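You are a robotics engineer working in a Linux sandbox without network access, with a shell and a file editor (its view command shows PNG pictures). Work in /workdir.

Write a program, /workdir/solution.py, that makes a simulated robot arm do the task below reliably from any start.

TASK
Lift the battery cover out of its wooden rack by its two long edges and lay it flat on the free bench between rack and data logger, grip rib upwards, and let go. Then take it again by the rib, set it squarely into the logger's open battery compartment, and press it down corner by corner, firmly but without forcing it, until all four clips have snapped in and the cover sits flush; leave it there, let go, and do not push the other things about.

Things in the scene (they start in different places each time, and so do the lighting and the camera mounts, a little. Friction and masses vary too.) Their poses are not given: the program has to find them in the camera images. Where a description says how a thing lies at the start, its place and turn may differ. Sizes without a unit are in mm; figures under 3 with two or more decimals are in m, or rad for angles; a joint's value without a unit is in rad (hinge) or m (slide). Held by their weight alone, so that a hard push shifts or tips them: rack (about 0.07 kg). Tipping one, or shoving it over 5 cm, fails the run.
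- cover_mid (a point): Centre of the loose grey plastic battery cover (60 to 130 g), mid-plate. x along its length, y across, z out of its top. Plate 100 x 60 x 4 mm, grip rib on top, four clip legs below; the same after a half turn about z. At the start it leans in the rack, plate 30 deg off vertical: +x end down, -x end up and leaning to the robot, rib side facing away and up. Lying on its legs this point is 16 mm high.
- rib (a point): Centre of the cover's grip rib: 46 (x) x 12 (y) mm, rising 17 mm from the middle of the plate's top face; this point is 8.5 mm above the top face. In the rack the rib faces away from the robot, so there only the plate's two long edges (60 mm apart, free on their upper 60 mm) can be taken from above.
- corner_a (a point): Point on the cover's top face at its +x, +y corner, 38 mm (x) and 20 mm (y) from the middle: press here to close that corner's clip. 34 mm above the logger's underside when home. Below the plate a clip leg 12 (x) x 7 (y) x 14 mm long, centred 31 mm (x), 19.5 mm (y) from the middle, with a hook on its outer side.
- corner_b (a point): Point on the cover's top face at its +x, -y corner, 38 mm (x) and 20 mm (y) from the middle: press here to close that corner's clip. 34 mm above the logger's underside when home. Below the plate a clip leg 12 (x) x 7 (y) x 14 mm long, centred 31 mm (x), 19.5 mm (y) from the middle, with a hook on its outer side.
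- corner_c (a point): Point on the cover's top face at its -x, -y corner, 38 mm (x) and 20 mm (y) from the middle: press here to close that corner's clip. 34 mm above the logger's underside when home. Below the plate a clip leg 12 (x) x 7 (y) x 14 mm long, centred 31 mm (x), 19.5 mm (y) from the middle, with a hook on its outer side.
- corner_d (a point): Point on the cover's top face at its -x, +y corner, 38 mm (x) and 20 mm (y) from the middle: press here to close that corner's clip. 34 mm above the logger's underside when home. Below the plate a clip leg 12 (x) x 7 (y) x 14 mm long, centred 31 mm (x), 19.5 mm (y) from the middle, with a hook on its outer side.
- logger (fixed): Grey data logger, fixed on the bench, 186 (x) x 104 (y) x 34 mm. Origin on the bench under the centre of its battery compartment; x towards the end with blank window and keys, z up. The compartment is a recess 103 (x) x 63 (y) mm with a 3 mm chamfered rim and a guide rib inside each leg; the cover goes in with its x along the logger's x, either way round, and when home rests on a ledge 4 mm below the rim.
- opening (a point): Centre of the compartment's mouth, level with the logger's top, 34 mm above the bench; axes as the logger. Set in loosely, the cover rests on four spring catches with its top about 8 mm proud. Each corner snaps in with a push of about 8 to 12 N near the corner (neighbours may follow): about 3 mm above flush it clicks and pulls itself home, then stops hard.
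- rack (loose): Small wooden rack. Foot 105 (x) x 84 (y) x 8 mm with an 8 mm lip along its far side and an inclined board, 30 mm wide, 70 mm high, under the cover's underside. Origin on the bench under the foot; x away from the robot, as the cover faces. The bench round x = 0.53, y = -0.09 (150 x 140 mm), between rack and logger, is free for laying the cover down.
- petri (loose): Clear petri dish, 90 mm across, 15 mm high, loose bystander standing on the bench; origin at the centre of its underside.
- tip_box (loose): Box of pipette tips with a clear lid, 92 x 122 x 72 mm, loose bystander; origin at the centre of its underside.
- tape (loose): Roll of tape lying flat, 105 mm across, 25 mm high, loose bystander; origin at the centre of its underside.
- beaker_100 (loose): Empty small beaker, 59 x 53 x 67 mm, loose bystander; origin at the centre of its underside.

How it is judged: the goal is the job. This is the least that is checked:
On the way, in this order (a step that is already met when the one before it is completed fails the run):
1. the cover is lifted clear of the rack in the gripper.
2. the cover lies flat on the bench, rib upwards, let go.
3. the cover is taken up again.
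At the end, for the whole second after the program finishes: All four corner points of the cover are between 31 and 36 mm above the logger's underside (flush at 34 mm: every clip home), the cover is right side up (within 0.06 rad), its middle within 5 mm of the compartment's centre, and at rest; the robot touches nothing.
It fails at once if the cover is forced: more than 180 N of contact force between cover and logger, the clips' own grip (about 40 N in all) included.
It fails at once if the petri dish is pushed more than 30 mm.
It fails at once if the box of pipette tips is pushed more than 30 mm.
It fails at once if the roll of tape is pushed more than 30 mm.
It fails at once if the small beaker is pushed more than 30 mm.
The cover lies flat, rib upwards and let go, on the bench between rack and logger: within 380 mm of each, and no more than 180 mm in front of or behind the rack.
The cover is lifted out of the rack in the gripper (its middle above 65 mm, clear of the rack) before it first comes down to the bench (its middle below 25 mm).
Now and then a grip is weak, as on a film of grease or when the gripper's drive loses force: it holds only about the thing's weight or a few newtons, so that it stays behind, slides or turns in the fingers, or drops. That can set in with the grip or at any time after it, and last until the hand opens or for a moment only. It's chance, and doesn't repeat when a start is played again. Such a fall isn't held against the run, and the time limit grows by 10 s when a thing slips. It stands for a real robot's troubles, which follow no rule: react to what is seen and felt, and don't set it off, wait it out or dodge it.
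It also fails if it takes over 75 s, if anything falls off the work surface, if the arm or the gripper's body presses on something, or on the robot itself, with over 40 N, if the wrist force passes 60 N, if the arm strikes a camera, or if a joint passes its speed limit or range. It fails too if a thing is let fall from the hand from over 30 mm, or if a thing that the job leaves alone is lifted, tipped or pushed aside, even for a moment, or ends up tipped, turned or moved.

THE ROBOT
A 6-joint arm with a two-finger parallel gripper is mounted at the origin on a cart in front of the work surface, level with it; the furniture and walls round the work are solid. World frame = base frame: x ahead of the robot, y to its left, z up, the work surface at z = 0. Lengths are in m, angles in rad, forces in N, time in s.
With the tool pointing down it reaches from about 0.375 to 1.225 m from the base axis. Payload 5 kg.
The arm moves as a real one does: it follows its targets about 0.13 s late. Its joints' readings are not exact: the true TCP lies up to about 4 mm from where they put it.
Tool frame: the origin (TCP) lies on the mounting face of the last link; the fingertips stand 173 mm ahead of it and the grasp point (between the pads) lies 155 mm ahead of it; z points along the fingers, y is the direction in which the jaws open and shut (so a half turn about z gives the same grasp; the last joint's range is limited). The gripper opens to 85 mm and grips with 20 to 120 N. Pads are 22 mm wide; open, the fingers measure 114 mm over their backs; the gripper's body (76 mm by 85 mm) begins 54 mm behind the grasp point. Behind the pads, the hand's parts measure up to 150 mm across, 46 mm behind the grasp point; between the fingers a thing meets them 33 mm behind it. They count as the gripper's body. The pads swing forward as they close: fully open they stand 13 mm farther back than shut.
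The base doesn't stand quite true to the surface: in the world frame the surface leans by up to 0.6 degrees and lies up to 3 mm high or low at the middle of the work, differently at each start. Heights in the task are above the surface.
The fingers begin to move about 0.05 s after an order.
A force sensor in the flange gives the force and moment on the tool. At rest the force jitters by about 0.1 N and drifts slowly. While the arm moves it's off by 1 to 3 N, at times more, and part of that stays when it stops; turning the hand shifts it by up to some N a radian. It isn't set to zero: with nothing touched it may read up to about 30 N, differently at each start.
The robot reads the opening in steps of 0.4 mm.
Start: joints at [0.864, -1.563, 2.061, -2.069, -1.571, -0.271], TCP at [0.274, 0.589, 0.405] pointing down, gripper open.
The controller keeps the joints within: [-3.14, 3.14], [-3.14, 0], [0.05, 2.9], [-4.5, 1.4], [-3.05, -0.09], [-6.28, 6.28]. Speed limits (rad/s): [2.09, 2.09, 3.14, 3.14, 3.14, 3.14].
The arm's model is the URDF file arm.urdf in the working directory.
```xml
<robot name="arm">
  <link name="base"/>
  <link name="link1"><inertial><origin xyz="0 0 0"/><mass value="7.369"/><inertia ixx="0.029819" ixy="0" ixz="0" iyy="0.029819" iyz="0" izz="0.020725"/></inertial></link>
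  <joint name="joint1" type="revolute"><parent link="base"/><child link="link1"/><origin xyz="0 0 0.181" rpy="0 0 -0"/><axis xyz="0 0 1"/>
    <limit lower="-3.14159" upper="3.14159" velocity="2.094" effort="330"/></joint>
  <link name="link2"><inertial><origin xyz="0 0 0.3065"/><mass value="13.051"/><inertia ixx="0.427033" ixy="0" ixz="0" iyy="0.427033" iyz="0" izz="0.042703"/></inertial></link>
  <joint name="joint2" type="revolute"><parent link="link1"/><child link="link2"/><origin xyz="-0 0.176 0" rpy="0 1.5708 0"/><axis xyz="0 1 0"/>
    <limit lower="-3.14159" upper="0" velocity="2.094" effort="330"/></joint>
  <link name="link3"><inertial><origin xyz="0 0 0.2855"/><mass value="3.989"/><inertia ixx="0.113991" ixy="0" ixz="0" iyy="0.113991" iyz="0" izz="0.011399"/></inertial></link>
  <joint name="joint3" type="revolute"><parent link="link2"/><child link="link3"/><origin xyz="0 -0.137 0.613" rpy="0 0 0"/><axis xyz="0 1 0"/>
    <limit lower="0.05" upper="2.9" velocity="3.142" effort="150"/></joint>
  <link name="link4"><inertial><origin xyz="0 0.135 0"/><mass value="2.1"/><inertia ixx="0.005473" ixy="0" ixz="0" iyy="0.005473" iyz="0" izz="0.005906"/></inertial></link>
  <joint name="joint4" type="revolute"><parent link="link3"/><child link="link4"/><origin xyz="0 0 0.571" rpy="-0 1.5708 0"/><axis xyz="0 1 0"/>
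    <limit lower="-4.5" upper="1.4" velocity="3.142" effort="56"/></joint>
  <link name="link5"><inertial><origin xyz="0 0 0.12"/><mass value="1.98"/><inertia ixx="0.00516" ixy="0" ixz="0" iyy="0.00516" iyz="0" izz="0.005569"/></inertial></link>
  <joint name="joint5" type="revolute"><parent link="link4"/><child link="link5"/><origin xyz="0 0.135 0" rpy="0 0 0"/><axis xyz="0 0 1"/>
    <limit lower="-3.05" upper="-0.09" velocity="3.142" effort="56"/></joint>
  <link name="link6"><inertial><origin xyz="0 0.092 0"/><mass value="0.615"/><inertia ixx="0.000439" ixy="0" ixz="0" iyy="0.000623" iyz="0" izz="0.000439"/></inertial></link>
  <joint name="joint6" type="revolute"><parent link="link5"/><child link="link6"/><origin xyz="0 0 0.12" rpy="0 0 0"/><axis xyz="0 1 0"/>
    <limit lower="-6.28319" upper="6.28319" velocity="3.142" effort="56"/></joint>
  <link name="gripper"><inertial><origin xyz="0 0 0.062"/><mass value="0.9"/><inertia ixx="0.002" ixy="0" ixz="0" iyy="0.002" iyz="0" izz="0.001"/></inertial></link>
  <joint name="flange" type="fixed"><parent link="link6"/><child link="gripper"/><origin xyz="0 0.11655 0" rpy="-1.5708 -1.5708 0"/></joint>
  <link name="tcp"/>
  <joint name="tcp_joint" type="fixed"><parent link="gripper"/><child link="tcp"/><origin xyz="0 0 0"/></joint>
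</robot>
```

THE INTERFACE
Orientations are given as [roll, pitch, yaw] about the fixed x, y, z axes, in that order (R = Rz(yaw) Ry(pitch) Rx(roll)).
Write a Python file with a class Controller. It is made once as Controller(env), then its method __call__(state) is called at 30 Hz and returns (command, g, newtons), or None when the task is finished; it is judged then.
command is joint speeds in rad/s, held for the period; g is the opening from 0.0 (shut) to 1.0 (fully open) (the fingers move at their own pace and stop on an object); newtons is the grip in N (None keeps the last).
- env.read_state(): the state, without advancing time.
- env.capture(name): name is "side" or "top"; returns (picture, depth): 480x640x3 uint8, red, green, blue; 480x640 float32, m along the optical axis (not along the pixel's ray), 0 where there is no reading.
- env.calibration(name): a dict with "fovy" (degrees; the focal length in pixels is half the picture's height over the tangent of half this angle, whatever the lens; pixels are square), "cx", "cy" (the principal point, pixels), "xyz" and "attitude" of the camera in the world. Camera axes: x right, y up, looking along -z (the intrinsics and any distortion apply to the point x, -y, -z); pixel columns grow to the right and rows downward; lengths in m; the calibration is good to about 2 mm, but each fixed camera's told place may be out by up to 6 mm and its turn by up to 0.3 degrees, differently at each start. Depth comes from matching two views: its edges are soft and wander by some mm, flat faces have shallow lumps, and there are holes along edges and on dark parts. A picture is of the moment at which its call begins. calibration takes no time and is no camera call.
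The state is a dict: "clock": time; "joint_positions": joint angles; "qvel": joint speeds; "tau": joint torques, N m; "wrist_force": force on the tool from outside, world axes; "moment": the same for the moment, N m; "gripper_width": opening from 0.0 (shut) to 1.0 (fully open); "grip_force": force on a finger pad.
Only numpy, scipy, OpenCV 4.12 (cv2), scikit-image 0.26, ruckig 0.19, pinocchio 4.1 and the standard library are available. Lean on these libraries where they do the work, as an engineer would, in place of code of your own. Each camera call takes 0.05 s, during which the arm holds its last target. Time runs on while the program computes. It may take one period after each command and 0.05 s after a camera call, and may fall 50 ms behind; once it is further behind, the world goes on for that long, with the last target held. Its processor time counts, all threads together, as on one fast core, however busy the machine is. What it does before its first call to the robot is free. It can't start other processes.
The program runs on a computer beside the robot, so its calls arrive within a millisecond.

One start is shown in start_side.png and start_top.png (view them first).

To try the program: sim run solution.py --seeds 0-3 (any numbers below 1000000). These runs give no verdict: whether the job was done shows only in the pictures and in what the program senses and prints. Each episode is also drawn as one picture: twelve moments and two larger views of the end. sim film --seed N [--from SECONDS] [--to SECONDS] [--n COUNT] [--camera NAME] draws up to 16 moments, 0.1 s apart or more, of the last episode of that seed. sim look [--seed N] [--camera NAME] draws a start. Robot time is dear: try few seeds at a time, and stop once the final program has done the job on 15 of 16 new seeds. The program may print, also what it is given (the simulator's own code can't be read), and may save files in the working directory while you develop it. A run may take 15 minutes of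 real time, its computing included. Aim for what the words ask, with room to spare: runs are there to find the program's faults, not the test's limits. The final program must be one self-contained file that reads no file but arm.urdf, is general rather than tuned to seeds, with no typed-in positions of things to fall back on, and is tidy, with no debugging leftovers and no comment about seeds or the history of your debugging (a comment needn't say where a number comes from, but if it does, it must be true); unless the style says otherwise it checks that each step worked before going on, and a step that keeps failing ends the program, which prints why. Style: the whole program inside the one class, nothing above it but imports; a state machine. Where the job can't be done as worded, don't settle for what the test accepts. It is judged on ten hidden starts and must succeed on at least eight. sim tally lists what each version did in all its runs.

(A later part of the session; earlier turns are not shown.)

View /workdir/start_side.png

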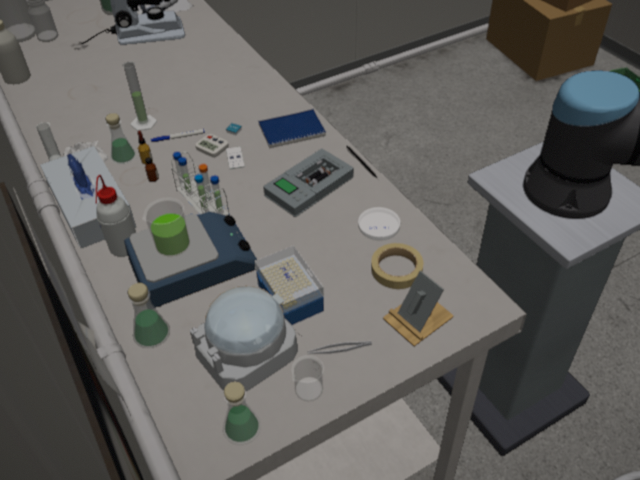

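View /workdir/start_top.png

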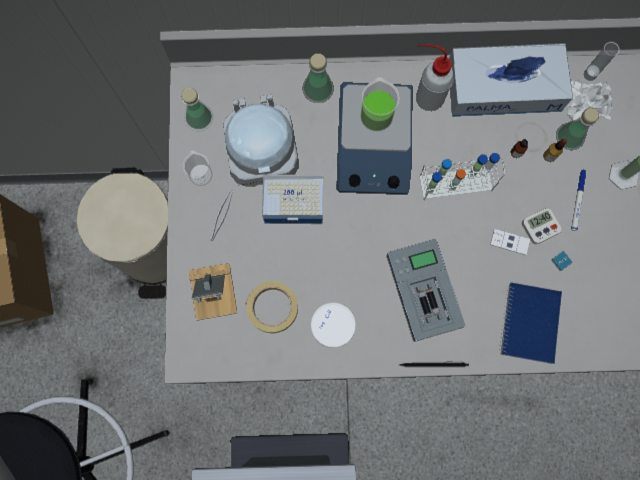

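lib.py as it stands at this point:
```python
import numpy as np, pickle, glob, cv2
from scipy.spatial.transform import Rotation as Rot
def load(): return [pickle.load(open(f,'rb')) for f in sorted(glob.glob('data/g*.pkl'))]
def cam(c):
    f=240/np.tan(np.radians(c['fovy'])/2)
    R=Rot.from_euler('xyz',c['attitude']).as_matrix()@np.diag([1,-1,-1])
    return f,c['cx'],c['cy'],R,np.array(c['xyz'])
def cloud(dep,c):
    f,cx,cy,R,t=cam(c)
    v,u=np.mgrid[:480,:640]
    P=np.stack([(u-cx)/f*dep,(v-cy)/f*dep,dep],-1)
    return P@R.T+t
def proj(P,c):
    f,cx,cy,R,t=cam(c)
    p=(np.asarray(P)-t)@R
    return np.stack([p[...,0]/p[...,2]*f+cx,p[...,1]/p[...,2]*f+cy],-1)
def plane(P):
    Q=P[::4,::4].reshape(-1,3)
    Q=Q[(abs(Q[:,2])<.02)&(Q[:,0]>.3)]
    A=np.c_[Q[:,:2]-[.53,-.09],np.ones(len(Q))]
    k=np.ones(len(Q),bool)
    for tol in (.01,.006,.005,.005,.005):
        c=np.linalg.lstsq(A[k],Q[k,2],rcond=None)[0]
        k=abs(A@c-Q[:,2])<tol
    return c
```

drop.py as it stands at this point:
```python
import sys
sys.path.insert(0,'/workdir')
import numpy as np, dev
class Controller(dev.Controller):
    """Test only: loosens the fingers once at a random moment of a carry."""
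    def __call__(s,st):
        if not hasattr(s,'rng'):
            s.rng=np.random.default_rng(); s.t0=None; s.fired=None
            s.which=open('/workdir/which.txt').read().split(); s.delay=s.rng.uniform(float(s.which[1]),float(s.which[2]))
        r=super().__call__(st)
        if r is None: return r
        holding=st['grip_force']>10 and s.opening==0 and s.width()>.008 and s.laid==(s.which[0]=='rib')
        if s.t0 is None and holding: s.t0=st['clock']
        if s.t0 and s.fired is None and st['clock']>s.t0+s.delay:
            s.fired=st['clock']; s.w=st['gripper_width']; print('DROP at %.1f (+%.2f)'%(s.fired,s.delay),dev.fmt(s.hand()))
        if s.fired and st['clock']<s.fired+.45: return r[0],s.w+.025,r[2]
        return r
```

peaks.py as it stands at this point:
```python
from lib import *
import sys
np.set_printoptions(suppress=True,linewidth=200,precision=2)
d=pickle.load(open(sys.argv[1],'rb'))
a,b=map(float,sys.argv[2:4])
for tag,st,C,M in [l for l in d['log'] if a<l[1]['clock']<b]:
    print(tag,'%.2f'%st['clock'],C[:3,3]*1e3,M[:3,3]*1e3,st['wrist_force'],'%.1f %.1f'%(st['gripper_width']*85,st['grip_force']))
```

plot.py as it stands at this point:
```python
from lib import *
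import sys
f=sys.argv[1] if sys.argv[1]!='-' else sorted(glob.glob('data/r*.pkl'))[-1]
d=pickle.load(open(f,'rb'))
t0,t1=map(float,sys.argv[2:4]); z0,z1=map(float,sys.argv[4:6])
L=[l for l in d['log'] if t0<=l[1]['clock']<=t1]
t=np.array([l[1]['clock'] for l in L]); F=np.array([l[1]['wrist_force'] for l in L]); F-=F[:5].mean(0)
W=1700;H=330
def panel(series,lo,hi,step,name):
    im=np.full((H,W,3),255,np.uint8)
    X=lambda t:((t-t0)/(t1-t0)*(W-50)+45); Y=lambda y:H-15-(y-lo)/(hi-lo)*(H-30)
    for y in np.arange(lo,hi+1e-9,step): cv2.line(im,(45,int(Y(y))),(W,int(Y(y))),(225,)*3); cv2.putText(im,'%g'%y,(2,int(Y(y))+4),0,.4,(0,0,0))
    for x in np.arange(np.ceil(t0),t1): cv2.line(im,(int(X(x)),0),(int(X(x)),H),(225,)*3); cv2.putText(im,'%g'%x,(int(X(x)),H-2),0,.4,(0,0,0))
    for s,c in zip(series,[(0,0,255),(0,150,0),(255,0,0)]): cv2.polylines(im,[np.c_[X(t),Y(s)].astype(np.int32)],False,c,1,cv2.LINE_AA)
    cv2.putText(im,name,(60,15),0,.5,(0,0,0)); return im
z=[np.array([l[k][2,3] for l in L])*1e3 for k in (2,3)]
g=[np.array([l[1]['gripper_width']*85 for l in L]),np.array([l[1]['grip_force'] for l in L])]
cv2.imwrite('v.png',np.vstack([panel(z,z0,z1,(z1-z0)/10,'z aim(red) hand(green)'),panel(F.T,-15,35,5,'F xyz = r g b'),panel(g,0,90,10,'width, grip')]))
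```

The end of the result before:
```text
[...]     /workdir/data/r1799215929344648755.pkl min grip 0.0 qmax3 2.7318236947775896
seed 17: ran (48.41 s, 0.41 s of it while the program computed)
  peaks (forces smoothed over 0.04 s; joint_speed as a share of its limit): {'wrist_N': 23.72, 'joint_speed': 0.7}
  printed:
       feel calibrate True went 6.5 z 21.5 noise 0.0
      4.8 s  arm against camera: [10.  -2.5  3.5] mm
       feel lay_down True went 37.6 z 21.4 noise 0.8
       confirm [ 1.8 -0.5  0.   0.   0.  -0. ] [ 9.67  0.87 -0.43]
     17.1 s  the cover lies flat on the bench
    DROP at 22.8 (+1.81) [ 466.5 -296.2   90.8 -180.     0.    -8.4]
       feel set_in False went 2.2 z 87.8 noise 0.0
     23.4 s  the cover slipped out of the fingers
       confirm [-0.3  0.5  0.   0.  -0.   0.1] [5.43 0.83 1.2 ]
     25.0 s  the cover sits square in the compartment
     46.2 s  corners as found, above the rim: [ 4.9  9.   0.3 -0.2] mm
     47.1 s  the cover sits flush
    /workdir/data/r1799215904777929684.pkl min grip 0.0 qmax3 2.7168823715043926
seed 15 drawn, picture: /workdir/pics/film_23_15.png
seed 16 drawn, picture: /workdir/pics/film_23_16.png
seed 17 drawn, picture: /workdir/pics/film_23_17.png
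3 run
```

```bash
cd /workdir; cat > moved.py <<'E'
from lib import *
import sys
out=[]
for f in sys.argv[1:]:
    d=pickle.load(open(f,'rb'))
    a,b=[np.mean([k[0] for k in s['shots']],0) for s in (d['snaps'][0],d['snaps'][-1])]
    x=np.clip(128+1.5*(b-a),0,255).astype(np.uint8)[140:400,150:500,::-1]
    out.append(cv2.resize(x,None,fx=1.3,fy=1.3))
while len(out)%4: out.append(out[0]*0)
cv2.imwrite('v2.png',np.vstack([np.hstack(out[i:i+4]) for i in range(0,len(out),4)]))
E
python3 moved.py data/r17992158*.pkl data/r17992159*.pkl data/r17992155079*.pkl
echo rib 1.38 1.6 > which.txt; sim run drop.py --seeds 18-20 | grep -v "feel\|cand"; echo edge 0.55 2.0 > which.txt; sim run drop.py --seeds 21-24 | grep -v "feel\|cand"
```

View /workdir/v2.png

```text
seed 18: ran (64.48 s, 2.77 s of it while the program computed)
  peaks (forces smoothed over 0.04 s; joint_speed as a share of its limit): {'wrist_N': 21.64, 'joint_speed': 0.7}
  printed:
      4.6 s  arm against camera: [ 0.  -4.8  3.8] mm
       confirm [ 1.8 -0.4  0.   0.   0.  -1. ] [10.43  0.9   0.14]
     17.0 s  the cover lies flat on the bench
    DROP at 22.3 (+1.49) [ 528.7 -182.5   89.9 -180.     0.     7.5]
     23.2 s  the cover slipped out of the fingers
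       confirm None [10.43  0.9   0.14]
       search [ 518.6 -226.1   16.     0.     0.  -169. ] 2.478536384
     27.1 s  found the cover at [ 519. -226.   16.] mm, tilted 0 deg
       confirm [-0.5 -0.1  0.   0.  -0.   0. ] [7.13 0.87 1.39]
     41.4 s  the cover sits square in the compartment
     62.3 s  corners as found, above the rim: [5.2 9.4 0.4 0.1] mm
     63.1 s  the cover sits flush
    /workdir/data/r1799216012221786373.pkl min grip 0.0 qmax3 2.7634160687189695
seed 19: ran (93.71 s, 6.06 s of it while the program computed)
  peaks (forces smoothed over 0.04 s; joint_speed as a share of its limit): {'wrist_N': 23.48, 'joint_speed': 0.7}
  printed:
      4.9 s  arm against camera: [-0.5 -7.3  2.2] mm
      9.9 s  the cover is not coming up properly: putting it back
       confirm None [12.43  0.7  13.06]
       search [507.3  71.9  51.7  -2.3  58.2 -13.6] 2.8366691479999995
     16.7 s  found the cover at [507.  72.  52.] mm, tilted 58 deg
       confirm [ 3.2 -0.1  0.   0.  -0.   0.5] [10.17  0.87 -0.58]
     31.4 s  the cover lies flat on the bench
    DROP at 36.7 (+1.45) [ 505.2 -244.9   92.2 -180.     0.    -1.8]
     37.6 s  the cover slipped out of the fingers
       confirm None [10.17  0.87 -0.58]
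       search [ 497.2 -267.7   28.2   62.1   -0.7  179.1] 2.949828106
     41.4 s  found the cover at [ 497. -268.   28.] mm, tilted 62 deg
       confirm [ 0.2  3.2  0.   0.   0.  -0.8] [10.08  0.86  0.2 ]
       confirm [ 1.3 -0.   0.   0.  -0.   0.4] [6.19 0.85 2.41]
     70.0 s  the cover sits square in the compartment
    /workdir/data/r1799216032946189617.pkl min grip 0.0 qmax3 2.791815003469708
     91.5 s  corners as found, above the rim: [5.2 9.3 0.3 0.1] mm
     92.3 s  the cover sits flush
    /workdir/data/r1799216049390874119.pkl min grip 0.0 qmax3 2.791815003469708
seed 20: ran (73.16 s, 3.44 s of it while the program computed)
  peaks (forces smoothed over 0.04 s; joint_speed as a share of its limit): {'wrist_N': 21.92, 'joint_speed': 0.7}
  printed:
      4.9 s  arm against camera: [3.5 6.8 2.7] mm
      9.8 s  the cover is not coming up properly: putting it back
       confirm [ 0.1 -0.1  0.2  0.   0.  -0. ] [11.6   0.72 -2.85]
       confirm [ 0.5  0.4  0.   0.   0.  -0.1] [ 9.44  0.91 -0.27]
     24.8 s  the cover lies flat on the bench
    DROP at 30.2 (+1.57) [ 515.  -227.3   90.4 -180.     0.   -11.2]
     31.0 s  the cover slipped out of the fingers
       confirm None [ 9.44  0.91 -0.27]
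       search [ 511.7 -266.2   36.9   23.2   -0.7  168.8] 3.06473587
     34.8 s  found the cover at [ 512. -266.   37.] mm, tilted 23 deg
       confirm [-0.4 -0.4  0.   0.  -0.   0.1] [ 5.63  0.84 -0.47]
     49.2 s  the cover sits square in the compartment
     71.0 s  corners as found, above the rim: [ 4.9  8.7 -0.1 -0.3] mm
     71.8 s  the cover sits flush
    /workdir/data/r1799216028101358471.pkl min grip 0.0 qmax3 2.8044676500942445
seed 18 drawn, picture: /workdir/pics/film_26_18.png
seed 19 drawn, picture: /workdir/pics/film_26_19.png
seed 20 drawn, picture: /workdir/pics/film_26_20.png
3 run
seed 21: ran (65.08 s, 2.64 s of it while the program computed)
  peaks (forces smoothed over 0.04 s; joint_speed as a share of its limit): {'wrist_N': 21.32, 'joint_speed': 0.7}
  printed:
      4.7 s  arm against camera: [-4.  -4.7  4.4] mm
    DROP at 10.6 (+1.30) [555.8   9.5 110.7 179.4  11.4 -11. ]
     11.8 s  the cover slipped out of the fingers
       confirm None 0
       search [521.8 -49.6  16.    0.   -0.  144.3] 2.418436228
     15.3 s  found the cover at [522. -50.  16.] mm, tilted 0 deg
       confirm [ 1.4  0.6  0.   0.   0.  -0.4] [8.31 0.89 1.65]
     29.1 s  the cover lies flat on the bench
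       confirm [-0.9 -0.5  0.   0.  -0.   0.1] [ 5.99  0.89 -1.04]
     41.5 s  the cover sits square in the compartment
     62.9 s  corners as found, above the rim: [5.3 9.4 0.4 0.1] mm
     63.7 s  the cover sits flush
    /workdir/data/r1799216121100391579.pkl min grip 0.0 qmax3 2.669118381195743
seed 22: ran (65.57 s, 3.2 s of it while the program computed)
  peaks (forces smoothed over 0.04 s; joint_speed as a share of its limit): {'wrist_N': 23.57, 'joint_speed': 0.7}
  printed:
      5.0 s  arm against camera: [5.5 4.9 0.9] mm
    DROP at 10.9 (+1.34) [518.9  11.  110.7 178.4   9.6  -2.5]
     12.2 s  the cover slipped out of the fingers
       confirm None 0
       search [508.6 -38.9  16.    0.   -0.  167.5] 2.826939718
     15.6 s  found the cover at [509. -39.  16.] mm, tilted 0 deg
       confirm [ 0.8  0.7  0.   0.   0.  -0.2] [8.18 0.89 2.13]
     29.8 s  the cover lies flat on the bench
       confirm [-1.2  0.3  0.   0.   0.  -0.1] [5.71 0.89 0.02]
     41.6 s  the cover sits square in the compartment
     63.4 s  corners as found, above the rim: [ 5.2  9.3  0.1 -0. ] mm
     64.2 s  the cover sits flush
    /workdir/data/r1799216118494474195.pkl min grip 0.0 qmax3 2.7369829744735235
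seed 23: ran (63.25 s, 2.95 s of it while the program computed)
  peaks (forces smoothed over 0.04 s; joint_speed as a share of its limit): {'wrist_N': 21.8, 'joint_speed': 0.7}
  printed:
      4.5 s  arm against camera: [4.5 5.7 4.8] mm
    DROP at 11.1 (+2.00) [ 527.7  -88.   110.2 -178.8  -30.2    8. ]
       confirm None 0
       search [ 555.5 -120.9   16.     0.     0.  -159.4] 2.661283873
     16.6 s  found the cover at [ 556. -121.   16.] mm, tilted 0 deg
     16.6 s  the cover lies flat on the bench
     24.2 s  the cover is not coming up properly: putting it back
       confirm [ 0.1 -1.1  0.   0.   0.  -0.6] [12.44  0.86  1.73]
       confirm [-1.3  1.6  0.   0.   0.  -0. ] [ 6.85  0.88 -0.41]
     39.5 s  the cover sits square in the compartment
     61.1 s  corners as found, above the rim: [4.9 8.8 0.2 0. ] mm
     61.9 s  the cover sits flush
    /workdir/data/r1799216123431920387.pkl min grip 0.0 qmax3 2.7465313593837517
seed 24: ran (63.45 s, 2.95 s of it while the program computed)
  peaks (forces smoothed over 0.04 s; joint_speed as a share of its limit): {'wrist_N': 21.02, 'joint_speed': 0.7}
  printed:
      5.0 s  arm against camera: [ 6.5 -6.4  3. ] mm
    DROP at 10.2 (+0.67) [ 516.9   32.1   92.9 -180.    25.     0.5]
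     10.3 s  the cover is not coming up properly: putting it back
     11.2 s  the cover slipped out of the fingers
       confirm None [ 20.49   0.58 -10.67]
       search [516.1  31.   51.4  -1.3  44.8   0.4] 2.63037803
     14.4 s  found the cover at [516.  31.  51.] mm, tilted 45 deg
       confirm [ 5.3  0.   0.   0.  -0.   0. ] [8.55 0.88 0.6 ]
     28.8 s  the cover lies flat on the bench
       confirm [ 0.2  0.2  0.   0.  -0.   0. ] [7.48 0.87 1.16]
     39.7 s  the cover sits square in the compartment
     61.2 s  corners as found, above the rim: [ 5.2  9.4  0.4 -0.1] mm
     62.1 s  the cover sits flush
    /workdir/data/r1799216118331221039.pkl min grip 16.08668178319931 qmax3 2.786915480371485
seed 21 drawn, picture: /workdir/pics/film_30_21.png
seed 22 drawn, picture: /workdir/pics/film_30_22.png
seed 23 drawn, picture: /workdir/pics/film_30_23.png
seed 24 drawn, picture: /workdir/pics/film_30_24.png
4 run
```

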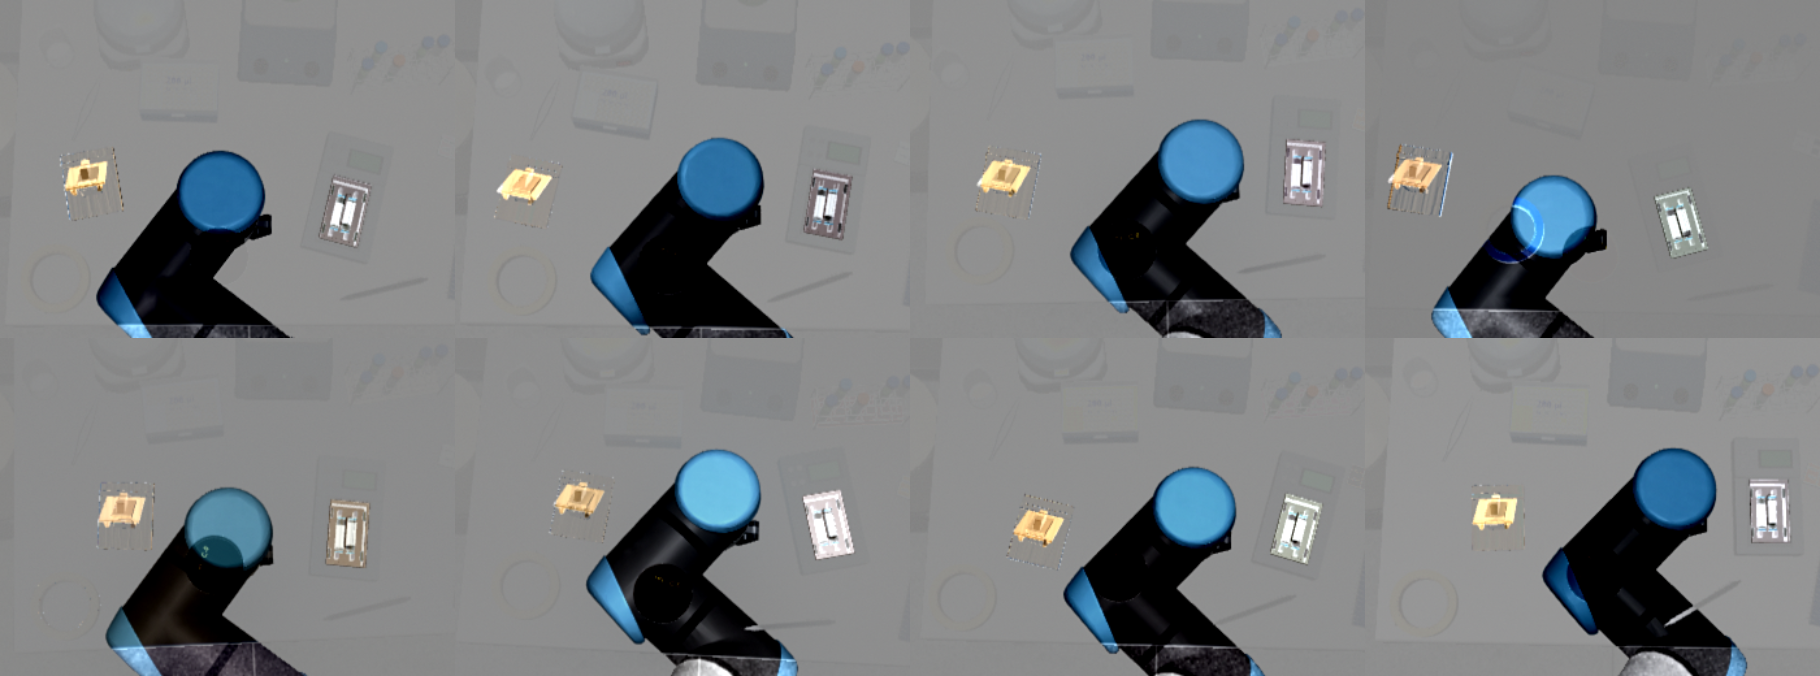

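```bash
cd /workdir; for f in data/r1799215851515673358.pkl data/r1799215929344648755.pkl data/r1799216049390874119.pkl data/r1799216028101358471.pkl; do echo $f; python3 peaks.py $f 9.0 11.2 | awk 'NR%4==0' | cut -c1-150; done; python3 plot.py data/r1799216123431920387.pkl 9 26 0 150
```

View /workdir/v.png

```text
data/r1799215851515673358.pkl
take 9.13 [524.95 146.02  56.4 ] [525.05 146.    56.65] [ 2.85  8.27 -1.32] 83.7 0.0
take 9.27 [524.95 146.02  56.4 ] [524.95 146.02  56.43] [ 2.79  8.36 -0.74] 66.1 0.0
take 9.40 [524.95 146.02  56.4 ] [525.13 145.97  56.59] [1.8  7.56 4.75] 58.7 31.1
take 9.53 [524.95 146.02  58.06] [525.13 145.97  56.58] [2.99 7.82 1.24] 58.7 31.8
take 9.67 [524.95 146.02  63.49] [524.77 146.02  58.69] [ 2.34  8.29 -2.18] 59.4 4.9
take 9.80 [524.95 146.02  63.49] [524.99 146.01  62.61] [ 2.29  8.04 -2.6 ] 58.3 33.9
take 9.93 [524.95 146.02  63.09] [524.95 146.02  63.34] [ 2.23  8.18 -2.62] 58.3 33.9
take 10.07 [524.95 146.02  61.49] [524.94 146.02  63.  ] [ 2.28  8.01 -2.97] 58.3 33.9
take 10.20 [524.95 146.02  59.89] [524.9  146.02  61.65] [ 2.52  8.14 -2.85] 58.3 33.9
take 10.33 [524.95 146.02  58.29] [524.9  146.02  60.07] [ 2.97  8.33 -2.81] 58.3 33.9
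let_go 10.47 [524.95 146.02  59.28] [525.07 146.01  58.97] [0.98 8.78 7.12] 58.3 34.5
let_go 10.60 [524.95 146.02  59.28] [524.96 146.02  59.17] [ 2.39  8.29 -1.24] 73.5 0.0
let_go 10.73 [524.95 146.02  59.28] [524.96 146.02  59.27] [ 2.62  8.26 -1.2 ] 83.4 0.0
let_go 10.87 [525.16 146.    59.73] [524.95 146.02  59.28] [ 2.47  8.54 -1.19] 83.4 0.0
let_go 11.00 [530.18 145.42  70.56] [525.29 145.95  60.25] [ 2.55  8.32 -1.89] 83.4 0.0
let_go 11.13 [541.11 144.14  94.16] [529.7  145.42  70.09] [ 2.51  8.18 -2.3 ] 83.4 0.0
data/r1799215929344648755.pkl
take 9.13 [486.38  26.56  56.4 ] [486.38  26.56  56.42] [0.21 1.27 4.63] 61.1 0.0
take 9.27 [486.38  26.56  56.4 ] [486.5   26.51  56.54] [-0.16  1.13  9.71] 58.7 31.3
take 9.40 [486.38  26.56  60.3 ] [486.48  26.52  56.61] [0.43 1.02 4.27] 58.7 27.0
take 9.53 [486.38  26.56  63.49] [486.26  26.6   60.11] [-0.    1.51  3.93] 58.3 34.3
take 9.67 [486.38  26.56  63.49] [486.42  26.56  62.96] [-0.21  1.16  3.5 ] 58.3 34.3
take 9.80 [486.38  26.56  62.69] [486.39  26.57  63.4 ] [0.04 1.45 3.42] 58.3 34.2
take 9.93 [486.38  26.56  61.09] [486.37  26.56  62.73] [0.22 1.05 3.97] 58.3 34.2
take 10.07 [486.38  26.56  59.49] [486.35  26.56  61.28] [0.25 0.78 3.52] 58.3 34.2
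take 10.20 [486.38  26.56  57.89] [486.34  26.56  59.7 ] [0.22 1.15 3.41] 58.3 34.2
let_go 10.33 [486.38  26.56  59.01] [486.57  26.49  58.81] [-3.67  2.14 22.89] 58.7 35.5
let_go 10.47 [486.38  26.56  59.01] [486.41  26.55  58.92] [0.32 1.17 4.37] 73.5 0.0
let_go 10.60 [486.38  26.56  59.01] [486.4   26.56  59.01] [0.29 0.94 4.4 ] 83.7 0.0
let_go 10.73 [486.58  26.52  59.46] [486.39  26.56  59.01] [0.33 1.24 4.14] 83.7 0.0
let_go 10.87 [491.53  25.49  70.29] [486.71  26.53  59.99] [-0.55  1.45  4.14] 83.7 0.0
let_go 11.00 [502.3   23.25  93.89] [491.08  25.61  69.84] [-0.13  1.37  2.73] 83.7 0.0
let_go 11.13 [510.12  21.62 111.01] [500.82  23.55  90.36] [-0.33  1.22  4.78] 83.7 0.0
data/r1799216049390874119.pkl
take 9.13 [528.3   68.14  56.4 ] [528.9   68.02  57.71] [-2.08 -6.64  5.75] 85.2 0.0
take 9.27 [528.3   68.14  56.4 ] [528.39  68.13  56.65] [-2.18 -6.85  5.36] 83.7 0.0
take 9.40 [528.3   68.14  56.4 ] [528.3   68.14  56.43] [-2.07 -6.93  5.61] 66.1 0.0
take 9.53 [528.3   68.14  56.4 ] [528.43  68.15  56.54] [-2.45 -5.92  9.73] 58.7 31.3
take 9.67 [528.3   68.14  58.06] [528.44  68.14  56.55] [-1.95 -6.15  8.39] 58.7 31.8
take 9.80 [528.3   68.14  71.25] [528.08  68.16  58.72] [-2.01 -7.15  4.2 ] 59.4 9.8
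take 9.93 [528.3   68.14  83.25] [528.12  68.14  69.71] [-1.67 -6.26  4.42] 59.4 6.5
take 10.07 [528.3   68.14  83.25] [528.57  68.08  80.64] [-1.38 -6.32  6.05] 54.1 0.1
take 10.20 [528.3   68.14  83.25] [528.47  68.11  82.96] [-1.36 -6.84  5.64] 33.6 0.3
take 10.33 [528.3   68.14  81.65] [528.4   68.14  83.03] [-1.81 -6.4   5.57] 12.4 0.2
take 10.47 [528.3   68.14  80.05] [528.47  68.11  81.92] [-1.27 -6.85  7.05] 11.7 10.8
take 10.60 [528.3   68.14  78.45] [528.45  68.11  80.37] [-1.51 -6.42  6.86] 11.7 9.6
take 10.73 [528.3   68.14  76.85] [528.45  68.11  78.78] [-1.34 -6.59  7.08] 11.7 9.6
take 10.87 [528.3   68.14  75.25] [528.44  68.12  77.18] [-1.05 -6.39  6.97] 11.7 9.6
take 11.00 [528.3   68.14  73.65] [528.45  68.12  75.59] [-1.59 -6.58  7.12] 11.7 9.6
take 11.13 [528.3   68.14  72.05] [528.44  68.12  73.98] [-1.33 -7.21  7.3 ] 11.7 9.6
data/r1799216028101358471.pkl
take 9.12 [522.13  67.42  56.77] [522.88  67.27  58.43] [11.32 -3.67  0.14] 85.2 0.0
take 9.25 [521.96  67.46  56.4 ] [522.24  67.41  57.06] [10.83 -3.27 -0.23] 85.2 0.0
take 9.38 [521.96  67.46  56.4 ] [521.98  67.45  56.49] [10.78 -3.12  0.2 ] 75.3 0.0
take 9.52 [521.96  67.46  56.4 ] [522.05  67.44  56.49] [10.26 -3.    5.87] 58.7 31.3
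take 9.65 [521.96  67.46  56.46] [522.07  67.44  56.54] [10.15 -3.11  4.49] 58.7 31.3
take 9.78 [521.96  67.46  63.49] [521.93  67.47  56.84] [10.47 -3.34 -1.36] 59.4 9.7
take 9.92 [521.96  67.46  63.49] [521.92  67.48  61.26] [11.17 -3.52 -0.31] 58.7 34.7
take 10.05 [521.96  67.46  63.49] [521.97  67.47  63.15] [10.96 -3.   -1.23] 58.7 34.7
take 10.18 [521.95  67.46  62.29] [521.95  67.47  63.37] [11.14 -3.29 -1.05] 58.7 34.7
take 10.32 [521.95  67.46  60.69] [521.95  67.47  62.4 ] [10.96 -3.43 -1.13] 58.7 34.7
take 10.45 [521.95  67.46  59.09] [521.92  67.47  60.88] [10.65 -3.25 -0.72] 58.7 34.7
take 10.58 [521.95  67.46  57.49] [521.92  67.46  59.29] [11.3  -3.65  1.65] 58.7 35.0
let_go 10.72 [521.96  67.46  58.99] [522.19  67.42  58.9 ] [11.06 -3.24 -0.05] 60.1 0.2
let_go 10.85 [521.96  67.46  58.99] [521.97  67.47  58.93] [10.75 -3.38 -0.11] 78.1 0.0
let_go 10.98 [521.96  67.46  58.99] [521.96  67.45  58.99] [10.57 -3.24 -0.28] 83.7 0.0
let_go 11.12 [522.65  67.32  60.5 ] [521.96  67.46  59.01] [10.88 -3.49 -0.19] 83.7 0.0
```

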